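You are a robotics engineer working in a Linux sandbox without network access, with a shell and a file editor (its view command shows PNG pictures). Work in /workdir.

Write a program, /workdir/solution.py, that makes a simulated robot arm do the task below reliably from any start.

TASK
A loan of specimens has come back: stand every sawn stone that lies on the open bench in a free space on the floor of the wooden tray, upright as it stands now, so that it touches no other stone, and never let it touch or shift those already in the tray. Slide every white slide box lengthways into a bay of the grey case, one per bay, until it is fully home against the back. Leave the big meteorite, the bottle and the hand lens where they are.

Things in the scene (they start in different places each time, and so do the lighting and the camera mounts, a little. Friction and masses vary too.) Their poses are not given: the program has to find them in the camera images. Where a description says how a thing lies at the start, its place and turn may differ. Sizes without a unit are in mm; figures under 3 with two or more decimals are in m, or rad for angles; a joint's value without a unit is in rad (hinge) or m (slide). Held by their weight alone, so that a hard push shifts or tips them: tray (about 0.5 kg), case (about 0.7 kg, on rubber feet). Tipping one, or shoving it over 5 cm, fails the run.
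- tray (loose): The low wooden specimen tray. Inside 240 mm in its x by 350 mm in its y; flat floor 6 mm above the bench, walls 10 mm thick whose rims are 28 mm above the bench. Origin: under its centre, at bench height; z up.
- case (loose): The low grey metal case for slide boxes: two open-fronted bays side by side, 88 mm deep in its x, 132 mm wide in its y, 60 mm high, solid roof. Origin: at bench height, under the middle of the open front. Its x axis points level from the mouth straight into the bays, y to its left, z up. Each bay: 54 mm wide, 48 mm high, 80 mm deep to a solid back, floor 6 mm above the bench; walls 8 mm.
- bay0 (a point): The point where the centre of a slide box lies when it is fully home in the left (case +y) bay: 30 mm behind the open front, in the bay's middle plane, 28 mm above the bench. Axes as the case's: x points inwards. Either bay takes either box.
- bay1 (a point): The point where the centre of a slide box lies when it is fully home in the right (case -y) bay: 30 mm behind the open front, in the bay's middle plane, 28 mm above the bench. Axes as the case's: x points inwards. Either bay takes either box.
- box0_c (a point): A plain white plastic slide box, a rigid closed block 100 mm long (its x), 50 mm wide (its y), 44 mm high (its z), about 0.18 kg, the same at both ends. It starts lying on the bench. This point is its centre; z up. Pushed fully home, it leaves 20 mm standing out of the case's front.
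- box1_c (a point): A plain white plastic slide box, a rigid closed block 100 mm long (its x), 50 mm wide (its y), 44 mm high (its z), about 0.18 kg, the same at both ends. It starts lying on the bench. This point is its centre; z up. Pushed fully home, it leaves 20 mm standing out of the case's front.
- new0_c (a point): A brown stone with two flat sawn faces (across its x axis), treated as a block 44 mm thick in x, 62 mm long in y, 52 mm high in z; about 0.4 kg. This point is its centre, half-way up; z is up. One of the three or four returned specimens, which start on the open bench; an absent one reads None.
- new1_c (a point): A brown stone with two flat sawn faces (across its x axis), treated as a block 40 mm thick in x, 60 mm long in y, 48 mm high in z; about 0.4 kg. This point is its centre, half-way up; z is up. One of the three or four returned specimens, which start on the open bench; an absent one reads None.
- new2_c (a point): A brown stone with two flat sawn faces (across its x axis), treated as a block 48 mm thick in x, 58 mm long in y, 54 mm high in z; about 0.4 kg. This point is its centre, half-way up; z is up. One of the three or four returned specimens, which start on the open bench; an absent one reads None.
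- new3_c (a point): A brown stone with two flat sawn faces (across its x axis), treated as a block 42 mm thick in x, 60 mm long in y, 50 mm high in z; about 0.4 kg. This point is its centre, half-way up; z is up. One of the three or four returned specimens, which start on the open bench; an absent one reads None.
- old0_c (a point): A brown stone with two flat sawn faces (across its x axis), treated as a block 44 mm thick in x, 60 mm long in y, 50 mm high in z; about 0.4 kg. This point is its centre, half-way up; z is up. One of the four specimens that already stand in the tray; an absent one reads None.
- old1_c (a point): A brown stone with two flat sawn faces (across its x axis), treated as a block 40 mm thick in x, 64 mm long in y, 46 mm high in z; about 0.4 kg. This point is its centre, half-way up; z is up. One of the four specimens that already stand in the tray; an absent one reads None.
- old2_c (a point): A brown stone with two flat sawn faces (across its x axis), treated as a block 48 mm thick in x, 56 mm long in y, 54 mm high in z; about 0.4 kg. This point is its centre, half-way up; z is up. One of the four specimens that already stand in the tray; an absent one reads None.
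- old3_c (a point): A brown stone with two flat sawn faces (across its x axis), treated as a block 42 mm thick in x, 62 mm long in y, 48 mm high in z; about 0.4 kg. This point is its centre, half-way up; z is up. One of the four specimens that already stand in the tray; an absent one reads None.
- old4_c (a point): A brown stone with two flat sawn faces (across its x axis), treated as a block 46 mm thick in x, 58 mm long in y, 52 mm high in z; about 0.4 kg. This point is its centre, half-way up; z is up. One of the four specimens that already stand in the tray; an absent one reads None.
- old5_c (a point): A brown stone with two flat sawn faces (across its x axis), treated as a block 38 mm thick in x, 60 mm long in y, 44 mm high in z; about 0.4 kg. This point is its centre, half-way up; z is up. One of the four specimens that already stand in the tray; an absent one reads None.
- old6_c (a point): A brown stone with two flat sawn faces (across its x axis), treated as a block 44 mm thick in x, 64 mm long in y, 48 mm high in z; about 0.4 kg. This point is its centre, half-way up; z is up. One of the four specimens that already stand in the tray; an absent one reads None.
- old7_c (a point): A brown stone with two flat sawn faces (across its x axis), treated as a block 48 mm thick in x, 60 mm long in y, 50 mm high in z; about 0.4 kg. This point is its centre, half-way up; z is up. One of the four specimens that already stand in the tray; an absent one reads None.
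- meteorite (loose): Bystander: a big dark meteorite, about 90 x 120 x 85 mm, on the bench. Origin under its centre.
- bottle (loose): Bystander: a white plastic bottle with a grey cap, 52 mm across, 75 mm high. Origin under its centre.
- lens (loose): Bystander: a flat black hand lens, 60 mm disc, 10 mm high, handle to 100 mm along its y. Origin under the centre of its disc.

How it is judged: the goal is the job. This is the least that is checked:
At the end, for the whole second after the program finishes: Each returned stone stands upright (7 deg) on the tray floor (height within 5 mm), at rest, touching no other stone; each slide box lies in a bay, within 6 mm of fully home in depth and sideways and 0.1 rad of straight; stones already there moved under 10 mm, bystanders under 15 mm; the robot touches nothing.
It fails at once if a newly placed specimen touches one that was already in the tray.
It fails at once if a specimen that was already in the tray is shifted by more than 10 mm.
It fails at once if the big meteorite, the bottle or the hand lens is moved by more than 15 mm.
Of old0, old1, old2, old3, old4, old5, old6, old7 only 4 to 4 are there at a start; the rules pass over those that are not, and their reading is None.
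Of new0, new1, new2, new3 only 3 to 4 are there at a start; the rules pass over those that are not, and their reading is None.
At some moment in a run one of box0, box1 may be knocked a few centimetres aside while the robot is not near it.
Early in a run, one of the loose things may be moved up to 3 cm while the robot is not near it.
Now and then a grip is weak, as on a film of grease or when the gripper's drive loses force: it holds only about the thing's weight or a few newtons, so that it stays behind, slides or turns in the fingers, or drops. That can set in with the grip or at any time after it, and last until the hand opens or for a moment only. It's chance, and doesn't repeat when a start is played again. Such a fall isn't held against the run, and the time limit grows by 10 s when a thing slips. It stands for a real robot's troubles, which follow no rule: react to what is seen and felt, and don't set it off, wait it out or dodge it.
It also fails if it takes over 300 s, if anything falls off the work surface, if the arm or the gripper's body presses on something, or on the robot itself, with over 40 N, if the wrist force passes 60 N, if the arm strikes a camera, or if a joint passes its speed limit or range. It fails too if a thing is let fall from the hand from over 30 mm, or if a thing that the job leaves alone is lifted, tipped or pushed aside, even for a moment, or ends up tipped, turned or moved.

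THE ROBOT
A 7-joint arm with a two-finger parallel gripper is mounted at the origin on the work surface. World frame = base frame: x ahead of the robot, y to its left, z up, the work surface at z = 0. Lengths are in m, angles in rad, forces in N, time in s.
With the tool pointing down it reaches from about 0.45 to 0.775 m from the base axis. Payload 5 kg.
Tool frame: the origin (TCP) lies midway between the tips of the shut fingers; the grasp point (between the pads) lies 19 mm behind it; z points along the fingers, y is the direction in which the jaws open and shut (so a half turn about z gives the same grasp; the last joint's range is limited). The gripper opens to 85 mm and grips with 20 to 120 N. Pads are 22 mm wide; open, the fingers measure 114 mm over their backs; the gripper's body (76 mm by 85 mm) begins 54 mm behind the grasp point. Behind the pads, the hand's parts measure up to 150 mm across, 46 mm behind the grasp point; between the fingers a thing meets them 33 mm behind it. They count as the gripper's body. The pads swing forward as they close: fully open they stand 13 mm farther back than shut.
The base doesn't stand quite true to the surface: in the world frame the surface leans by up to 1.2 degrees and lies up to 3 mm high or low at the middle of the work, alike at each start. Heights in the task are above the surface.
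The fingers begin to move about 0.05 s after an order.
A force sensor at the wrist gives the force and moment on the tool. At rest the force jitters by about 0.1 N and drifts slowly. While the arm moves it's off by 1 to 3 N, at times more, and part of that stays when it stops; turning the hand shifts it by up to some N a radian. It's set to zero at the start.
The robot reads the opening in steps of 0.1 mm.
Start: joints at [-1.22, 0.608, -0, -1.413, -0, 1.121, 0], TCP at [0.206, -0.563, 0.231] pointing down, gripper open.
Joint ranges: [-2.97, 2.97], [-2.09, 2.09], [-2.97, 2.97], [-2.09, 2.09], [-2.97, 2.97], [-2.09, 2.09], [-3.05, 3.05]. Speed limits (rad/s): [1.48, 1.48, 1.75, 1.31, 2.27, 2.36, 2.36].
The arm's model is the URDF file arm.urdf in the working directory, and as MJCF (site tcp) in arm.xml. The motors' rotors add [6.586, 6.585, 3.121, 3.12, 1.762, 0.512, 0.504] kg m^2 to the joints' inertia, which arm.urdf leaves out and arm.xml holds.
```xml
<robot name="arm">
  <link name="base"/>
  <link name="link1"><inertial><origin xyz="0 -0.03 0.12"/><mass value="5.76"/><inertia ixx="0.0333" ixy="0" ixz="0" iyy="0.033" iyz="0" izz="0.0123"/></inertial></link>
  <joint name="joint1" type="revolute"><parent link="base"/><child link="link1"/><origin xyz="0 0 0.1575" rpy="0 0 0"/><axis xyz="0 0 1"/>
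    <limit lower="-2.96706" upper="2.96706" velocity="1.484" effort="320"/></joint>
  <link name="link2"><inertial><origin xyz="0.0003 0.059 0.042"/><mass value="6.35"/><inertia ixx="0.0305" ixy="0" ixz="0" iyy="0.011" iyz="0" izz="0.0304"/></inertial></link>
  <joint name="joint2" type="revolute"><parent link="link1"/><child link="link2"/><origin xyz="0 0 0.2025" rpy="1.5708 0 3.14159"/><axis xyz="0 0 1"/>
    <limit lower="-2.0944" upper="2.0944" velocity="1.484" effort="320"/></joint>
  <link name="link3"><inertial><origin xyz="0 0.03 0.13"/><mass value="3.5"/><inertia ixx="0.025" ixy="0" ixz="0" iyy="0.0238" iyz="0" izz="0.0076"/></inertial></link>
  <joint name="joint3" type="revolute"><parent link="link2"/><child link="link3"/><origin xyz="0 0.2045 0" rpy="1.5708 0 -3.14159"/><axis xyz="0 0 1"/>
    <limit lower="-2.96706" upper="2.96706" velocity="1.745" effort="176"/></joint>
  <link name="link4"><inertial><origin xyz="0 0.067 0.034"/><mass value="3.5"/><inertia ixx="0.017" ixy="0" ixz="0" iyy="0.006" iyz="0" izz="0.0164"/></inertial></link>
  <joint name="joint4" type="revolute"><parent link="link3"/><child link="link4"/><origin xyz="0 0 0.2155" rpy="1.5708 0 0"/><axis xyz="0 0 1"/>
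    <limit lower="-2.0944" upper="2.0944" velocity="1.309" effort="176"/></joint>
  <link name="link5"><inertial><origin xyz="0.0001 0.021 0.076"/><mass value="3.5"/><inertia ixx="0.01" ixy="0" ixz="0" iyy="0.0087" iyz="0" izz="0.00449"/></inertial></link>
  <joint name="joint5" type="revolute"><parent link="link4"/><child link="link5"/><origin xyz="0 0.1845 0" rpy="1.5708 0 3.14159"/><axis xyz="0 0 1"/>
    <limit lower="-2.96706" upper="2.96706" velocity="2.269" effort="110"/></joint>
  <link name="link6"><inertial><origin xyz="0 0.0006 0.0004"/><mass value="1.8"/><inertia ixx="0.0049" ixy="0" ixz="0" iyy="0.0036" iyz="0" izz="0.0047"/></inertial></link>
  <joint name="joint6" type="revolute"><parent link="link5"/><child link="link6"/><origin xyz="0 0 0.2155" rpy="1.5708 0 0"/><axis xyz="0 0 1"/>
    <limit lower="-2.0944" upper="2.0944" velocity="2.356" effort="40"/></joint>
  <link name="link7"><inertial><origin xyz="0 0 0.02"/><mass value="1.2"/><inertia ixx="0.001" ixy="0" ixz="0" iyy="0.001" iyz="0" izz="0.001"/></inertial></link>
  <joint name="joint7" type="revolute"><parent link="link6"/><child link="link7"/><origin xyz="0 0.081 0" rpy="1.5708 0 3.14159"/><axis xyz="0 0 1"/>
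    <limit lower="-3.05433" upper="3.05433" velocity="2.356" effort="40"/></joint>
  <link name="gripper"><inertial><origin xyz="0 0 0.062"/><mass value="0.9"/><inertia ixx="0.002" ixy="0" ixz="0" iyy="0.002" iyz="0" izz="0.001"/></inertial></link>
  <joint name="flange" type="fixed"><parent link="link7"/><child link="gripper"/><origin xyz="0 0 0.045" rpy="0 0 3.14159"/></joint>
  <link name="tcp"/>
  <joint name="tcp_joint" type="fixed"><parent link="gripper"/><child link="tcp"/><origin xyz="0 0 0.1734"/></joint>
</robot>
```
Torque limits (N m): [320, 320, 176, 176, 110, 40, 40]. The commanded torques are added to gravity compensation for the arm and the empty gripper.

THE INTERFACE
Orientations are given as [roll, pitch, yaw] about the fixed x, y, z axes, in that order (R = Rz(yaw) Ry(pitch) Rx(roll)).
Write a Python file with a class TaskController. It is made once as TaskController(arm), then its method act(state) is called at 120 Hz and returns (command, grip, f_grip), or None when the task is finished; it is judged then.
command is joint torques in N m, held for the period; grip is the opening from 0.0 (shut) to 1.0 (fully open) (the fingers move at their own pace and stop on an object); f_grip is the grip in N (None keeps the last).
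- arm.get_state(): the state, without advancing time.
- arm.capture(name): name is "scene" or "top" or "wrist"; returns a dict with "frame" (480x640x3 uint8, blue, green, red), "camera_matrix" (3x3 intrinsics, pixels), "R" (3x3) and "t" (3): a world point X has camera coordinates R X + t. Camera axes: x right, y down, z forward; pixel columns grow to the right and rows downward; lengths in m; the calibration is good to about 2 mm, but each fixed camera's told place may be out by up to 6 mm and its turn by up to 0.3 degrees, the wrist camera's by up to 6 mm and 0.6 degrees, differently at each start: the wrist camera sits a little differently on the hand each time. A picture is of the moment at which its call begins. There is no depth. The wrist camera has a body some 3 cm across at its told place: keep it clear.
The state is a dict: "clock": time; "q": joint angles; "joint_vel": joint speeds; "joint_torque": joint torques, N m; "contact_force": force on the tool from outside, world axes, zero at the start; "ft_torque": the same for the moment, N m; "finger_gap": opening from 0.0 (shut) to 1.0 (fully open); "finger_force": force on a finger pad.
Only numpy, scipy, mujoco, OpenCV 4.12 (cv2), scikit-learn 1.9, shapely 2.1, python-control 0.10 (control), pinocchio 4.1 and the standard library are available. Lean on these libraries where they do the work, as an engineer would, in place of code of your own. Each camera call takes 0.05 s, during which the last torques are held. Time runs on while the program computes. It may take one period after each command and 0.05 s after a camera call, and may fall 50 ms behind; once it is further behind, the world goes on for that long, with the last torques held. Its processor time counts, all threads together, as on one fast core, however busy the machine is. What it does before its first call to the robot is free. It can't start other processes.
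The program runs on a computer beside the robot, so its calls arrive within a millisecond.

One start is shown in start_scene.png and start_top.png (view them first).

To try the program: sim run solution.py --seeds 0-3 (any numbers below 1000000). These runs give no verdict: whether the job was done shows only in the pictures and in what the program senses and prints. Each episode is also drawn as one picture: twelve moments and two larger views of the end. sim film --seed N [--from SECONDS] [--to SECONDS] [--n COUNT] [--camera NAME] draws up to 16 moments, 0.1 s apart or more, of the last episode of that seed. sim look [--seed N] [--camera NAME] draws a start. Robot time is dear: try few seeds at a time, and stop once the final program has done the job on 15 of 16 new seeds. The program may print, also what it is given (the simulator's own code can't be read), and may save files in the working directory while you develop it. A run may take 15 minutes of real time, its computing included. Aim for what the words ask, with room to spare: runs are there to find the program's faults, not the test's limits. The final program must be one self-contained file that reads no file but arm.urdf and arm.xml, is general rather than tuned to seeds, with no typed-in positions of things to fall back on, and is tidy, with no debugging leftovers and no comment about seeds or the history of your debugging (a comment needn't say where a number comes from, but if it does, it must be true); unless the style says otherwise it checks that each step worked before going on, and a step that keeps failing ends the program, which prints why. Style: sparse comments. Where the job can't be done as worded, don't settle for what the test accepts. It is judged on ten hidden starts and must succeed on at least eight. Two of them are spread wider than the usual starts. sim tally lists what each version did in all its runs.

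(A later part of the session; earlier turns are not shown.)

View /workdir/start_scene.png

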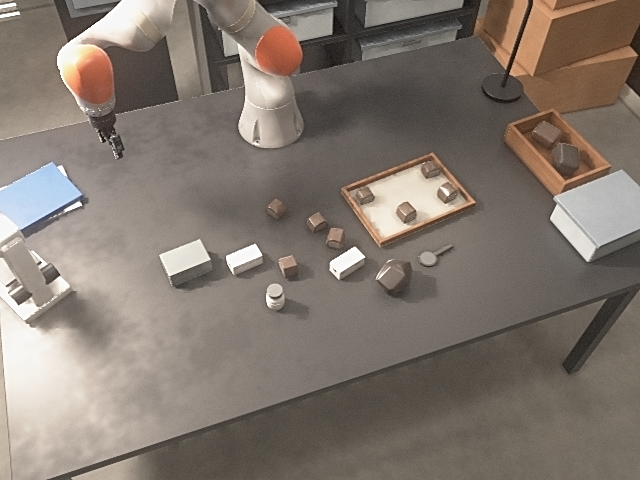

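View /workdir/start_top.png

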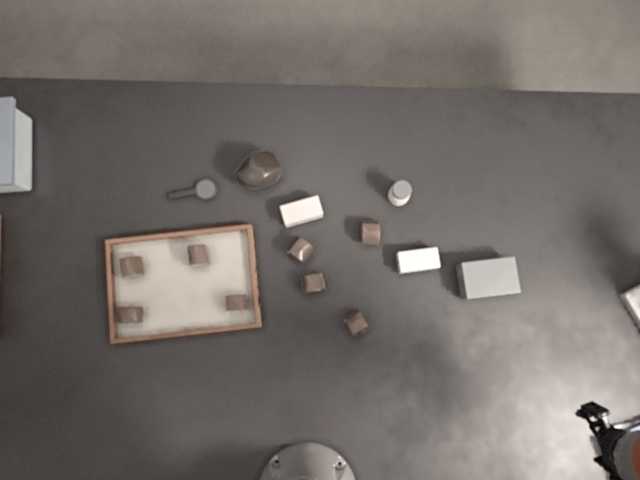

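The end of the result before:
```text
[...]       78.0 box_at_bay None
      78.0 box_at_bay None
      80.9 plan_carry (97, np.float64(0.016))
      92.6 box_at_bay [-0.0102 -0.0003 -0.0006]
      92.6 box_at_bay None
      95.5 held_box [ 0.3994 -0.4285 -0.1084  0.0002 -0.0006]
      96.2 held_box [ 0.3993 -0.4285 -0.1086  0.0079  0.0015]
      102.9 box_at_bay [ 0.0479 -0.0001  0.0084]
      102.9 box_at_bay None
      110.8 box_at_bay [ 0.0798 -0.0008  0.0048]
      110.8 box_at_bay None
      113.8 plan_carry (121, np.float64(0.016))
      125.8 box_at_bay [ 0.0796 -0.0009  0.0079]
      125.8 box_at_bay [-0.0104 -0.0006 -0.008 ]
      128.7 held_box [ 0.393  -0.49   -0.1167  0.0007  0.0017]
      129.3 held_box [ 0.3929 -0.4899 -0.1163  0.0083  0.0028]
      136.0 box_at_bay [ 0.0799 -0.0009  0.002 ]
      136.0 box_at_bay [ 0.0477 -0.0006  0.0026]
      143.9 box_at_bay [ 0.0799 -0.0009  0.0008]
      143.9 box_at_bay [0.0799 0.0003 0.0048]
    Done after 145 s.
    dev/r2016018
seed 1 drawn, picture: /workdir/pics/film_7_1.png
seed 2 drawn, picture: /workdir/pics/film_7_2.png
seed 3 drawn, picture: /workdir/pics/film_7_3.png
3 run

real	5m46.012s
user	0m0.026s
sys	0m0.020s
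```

```bash
cd /workdir; cat > dev/lib.py <<'E'
import pickle,glob,sys,time
exec(open('/workdir/solution.py').read())
np.set_printoptions(precision=4,suppress=True,linewidth=170)
def load(n):
    R=pickle.load(open(f'/workdir/dev/{n}.pkl','rb')); F=np.concatenate([np.load(f) for f in sorted(glob.glob(f'/workdir/dev/{n}_*.npy'))])
    for s,f in zip(R['shots'],F): s['frame']=f
    return R
def view(R,i): s=R['shots'][i]; return View(s,Rig(s['rig']),s['name']=='wrist')
def sheet(ims,n,path='/workdir/dev/z.png'):
    ims=list(ims)
    while len(ims)%n: ims.append(ims[0]*0)
    cv2.imwrite(path,np.vstack([np.hstack(ims[i:i+n]) for i in range(0,len(ims),n)]))
def shots(R,t0,t1):
    return [cv2.putText(s['frame'].copy(),f"{s['clock']:.1f} #{s['i']}",(5,20),0,.7,(0,255,255),2) for s in R['shots'] if t0<=s['clock']<=t1]
def plot(W,path='/workdir/dev/m.png'):
    import matplotlib; matplotlib.use('Agg'); import matplotlib.pyplot as P
    f,A=P.subplots(3,len(W),figsize=(6*len(W),11),squeeze=False)
    for a,(R,t0,t1) in zip(A.T,W):
        L=R['log']; L=L[(L[:,0]>t0)&(L[:,0]<t1)]; t=L[:,0]
        a[0].plot(t,L[:,4:7]); a[0].grid(); a[1].plot(t,(L[:,1:4]-[*L[len(L)//2,1:3],0])*1000); a[1].set_ylim(-80,120); a[1].grid(); a[2].plot(t,L[:,7]*1000,t,L[:,8]); a[2].grid()
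    P.tight_layout(); P.savefig(path,dpi=80)
E
python - <<'E'
exec(open('/workdir/dev/lib.py').read())
A=load('r2030885');B=load('r2002878');C=load('r2016018')
plot([(B,28,38),(A,104,109),(A,112,130),(C,96,108)])
sheet(shots(B,29,40.5)+shots(A,96,98)+shots(A,111,126),3)
E
```

View /workdir/dev/m.png

View /workdir/dev/z.png

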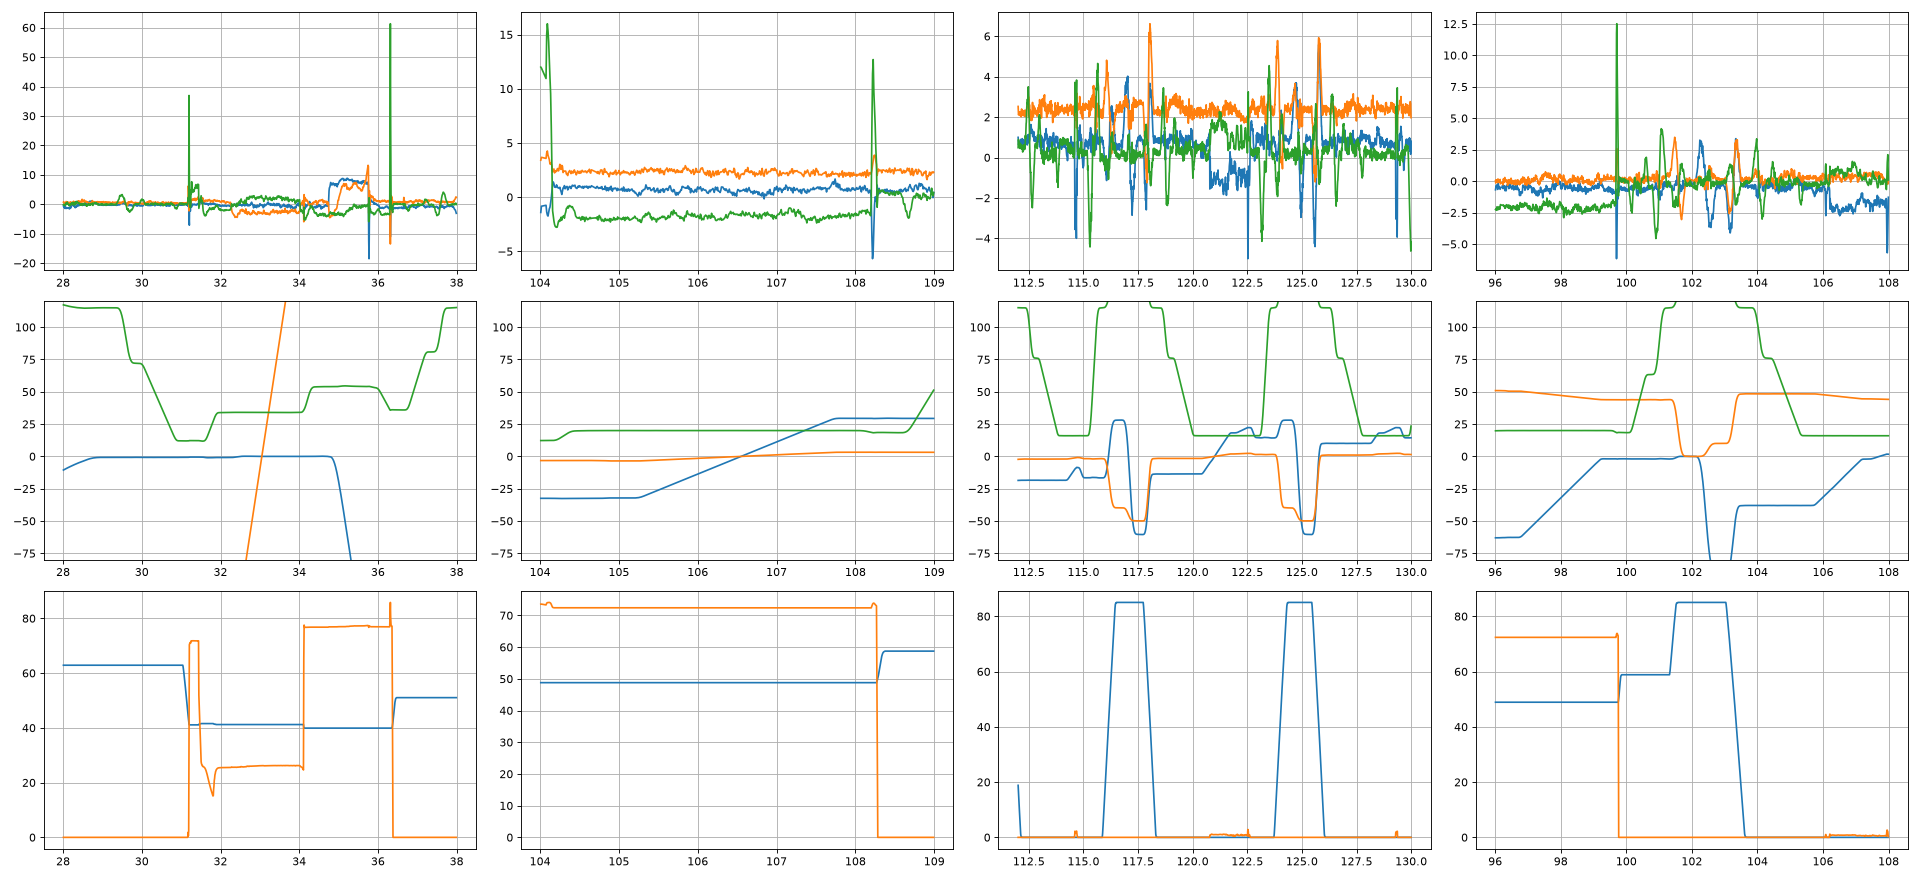

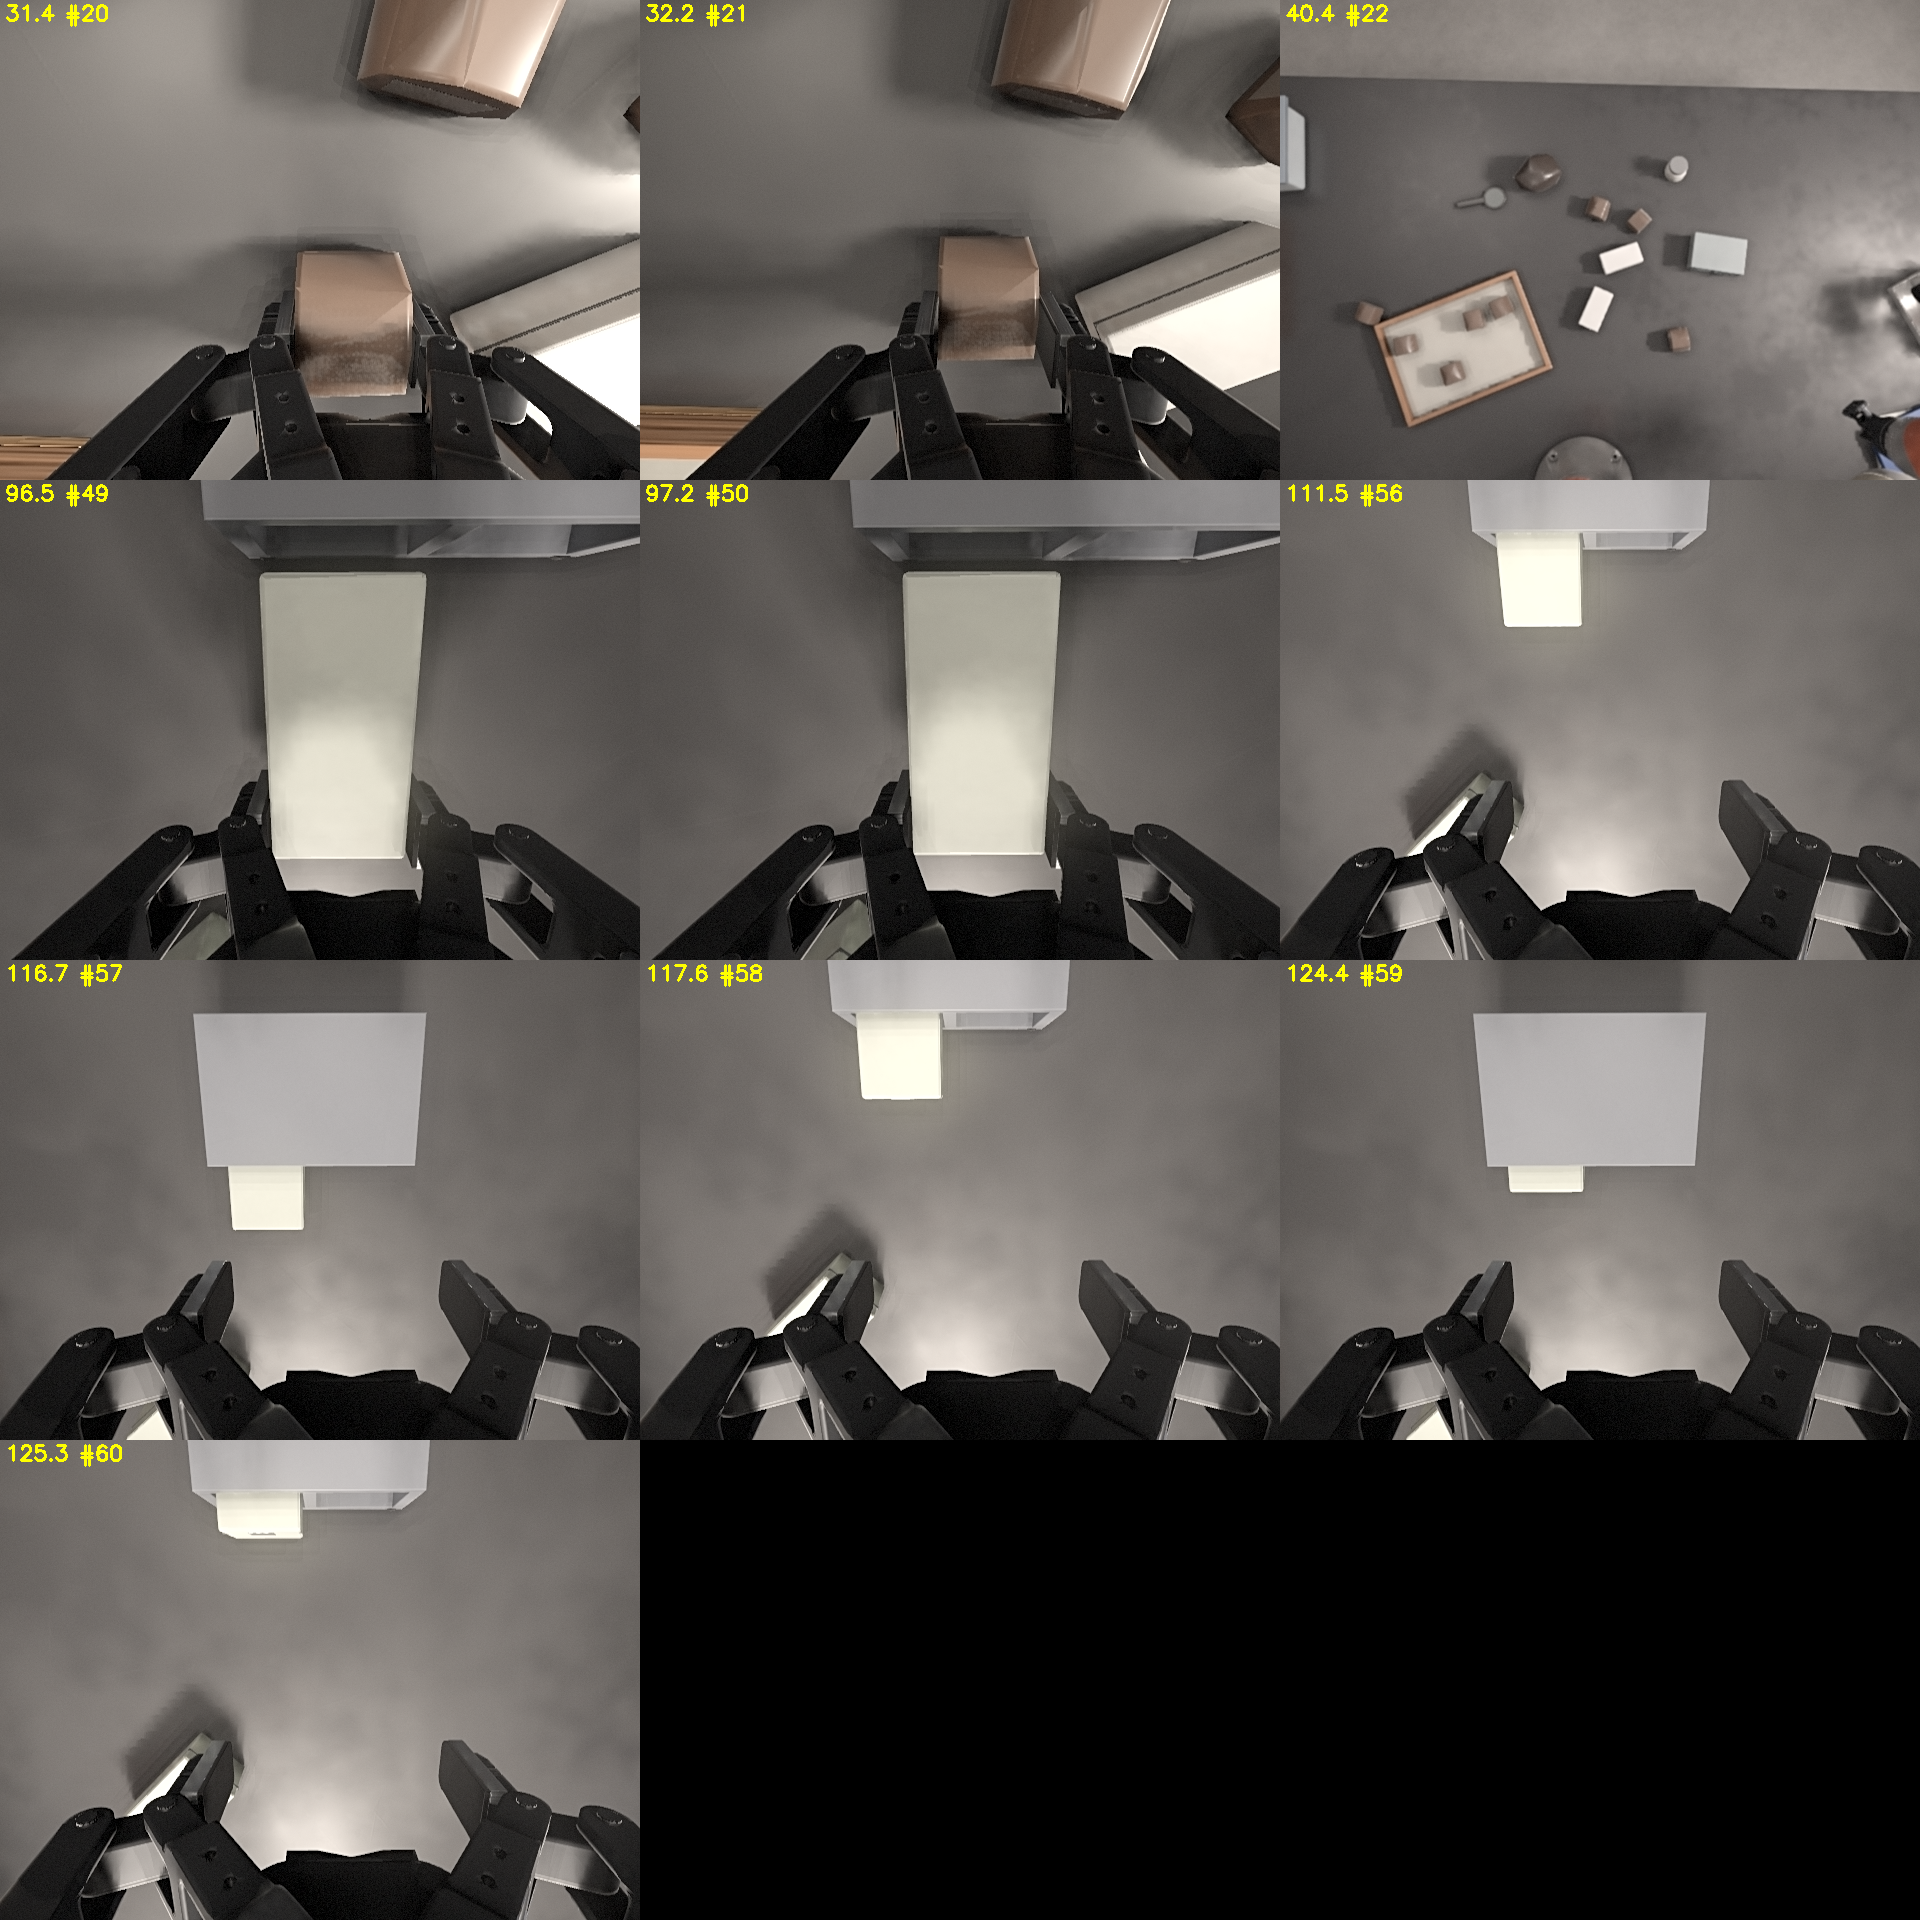

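```bash
cd /workdir; python - <<'E'
exec(open('/workdir/dev/lib.py').read())
A=load('r2030885');B=load('r2002878');C=load('r2016018')
plot([(A,95.5,99),(B,30.8,35.2),(A,45,55),(C,27,35)])
for R in (A,C):
    L=R['log']; t=L[:,0]; a=np.gradient(np.gradient(ndimage.gaussian_filter1d(L[:,1:4],2,axis=0),t,axis=0),t,axis=0)
    k=(L[:,8]<1)&(L[:,3]>.06); hp=lambda x:x-ndimage.gaussian_filter1d(x,60,axis=0)
    F=hp(L[:,4:7]); print([np.polyfit(hp(a)[k,i],F[k,i],1)[0] for i in range(3)])
    d=np.diff(t); print('gaps',np.sort(d)[-12:]); print('maxerr',np.abs(L[:,13:]).max(0))
    print([(c[0],round(c[4],2)) for c in R['calls'] if c[4]>.06][:14])
ims=[]
for R in (A,B,C):
  for c in R['calls']:
    if c[0]=='sil':
        v=view(R,c[2][0][1]); ob=[Obstacle(**o) for o in c[2][3]]; im=v.shot['frame'].copy()
        try:
            s=Silhouette(v,c[2][1],c[2][2],ob); cv2.polylines(im,[np.round(v.project(s.points)*16).astype(np.int32)],1,(0,255,0),1,cv2.LINE_AA,4)
        except StepFailed as e: print(e)
        ims.append(cv2.resize(cv2.getRectSubPix(im,(160,160),tuple(v.project(np.r_[c[2][1][:2],.03]))),(240,240)))
sheet(ims,8)
E
```

View /workdir/dev/m.png

View /workdir/dev/z.png

```text
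[np.float64(-2.1321168439850515), np.float64(-2.17568610885094), np.float64(-2.1365866286104676)]
gaps [0.0584 0.0584 0.0584 0.0667 0.1083 0.175  0.1833 0.1834 0.1917 0.2083 0.2083 0.3834]
maxerr [0.002  0.0011 0.0005 0.0025 0.0005 0.0037 0.0009]
[('find_layout', 0.44), ('calibrate', 0.07), ('find_layout', 0.24), ('find_layout', 0.21), ('free_places', 0.14), ('find_layout', 0.22), ('free_places', 0.09), ('find_layout', 0.23), ('find_layout', 0.22), ('find_layout', 0.22)]
[np.float64(-2.1533921429058385), np.float64(-2.1478325023472693), np.float64(-2.0703227821217336)]
gaps [0.0667 0.0667 0.1167 0.1334 0.175  0.175  0.1833 0.1833 0.1834 0.2    0.2083 0.4084]
maxerr [0.0021 0.0012 0.0004 0.0014 0.0006 0.0029 0.0008]
[('find_layout', 0.46), ('calibrate', 0.08), ('find_layout', 0.22), ('find_layout', 0.21), ('free_places', 0.18), ('find_layout', 0.21), ('free_places', 0.14), ('find_layout', 0.21), ('free_places', 0.07), ('find_layout', 0.22), ('find_layout', 0.21), ('find_layout', 0.21), ('find_layout', 0.12)]
```

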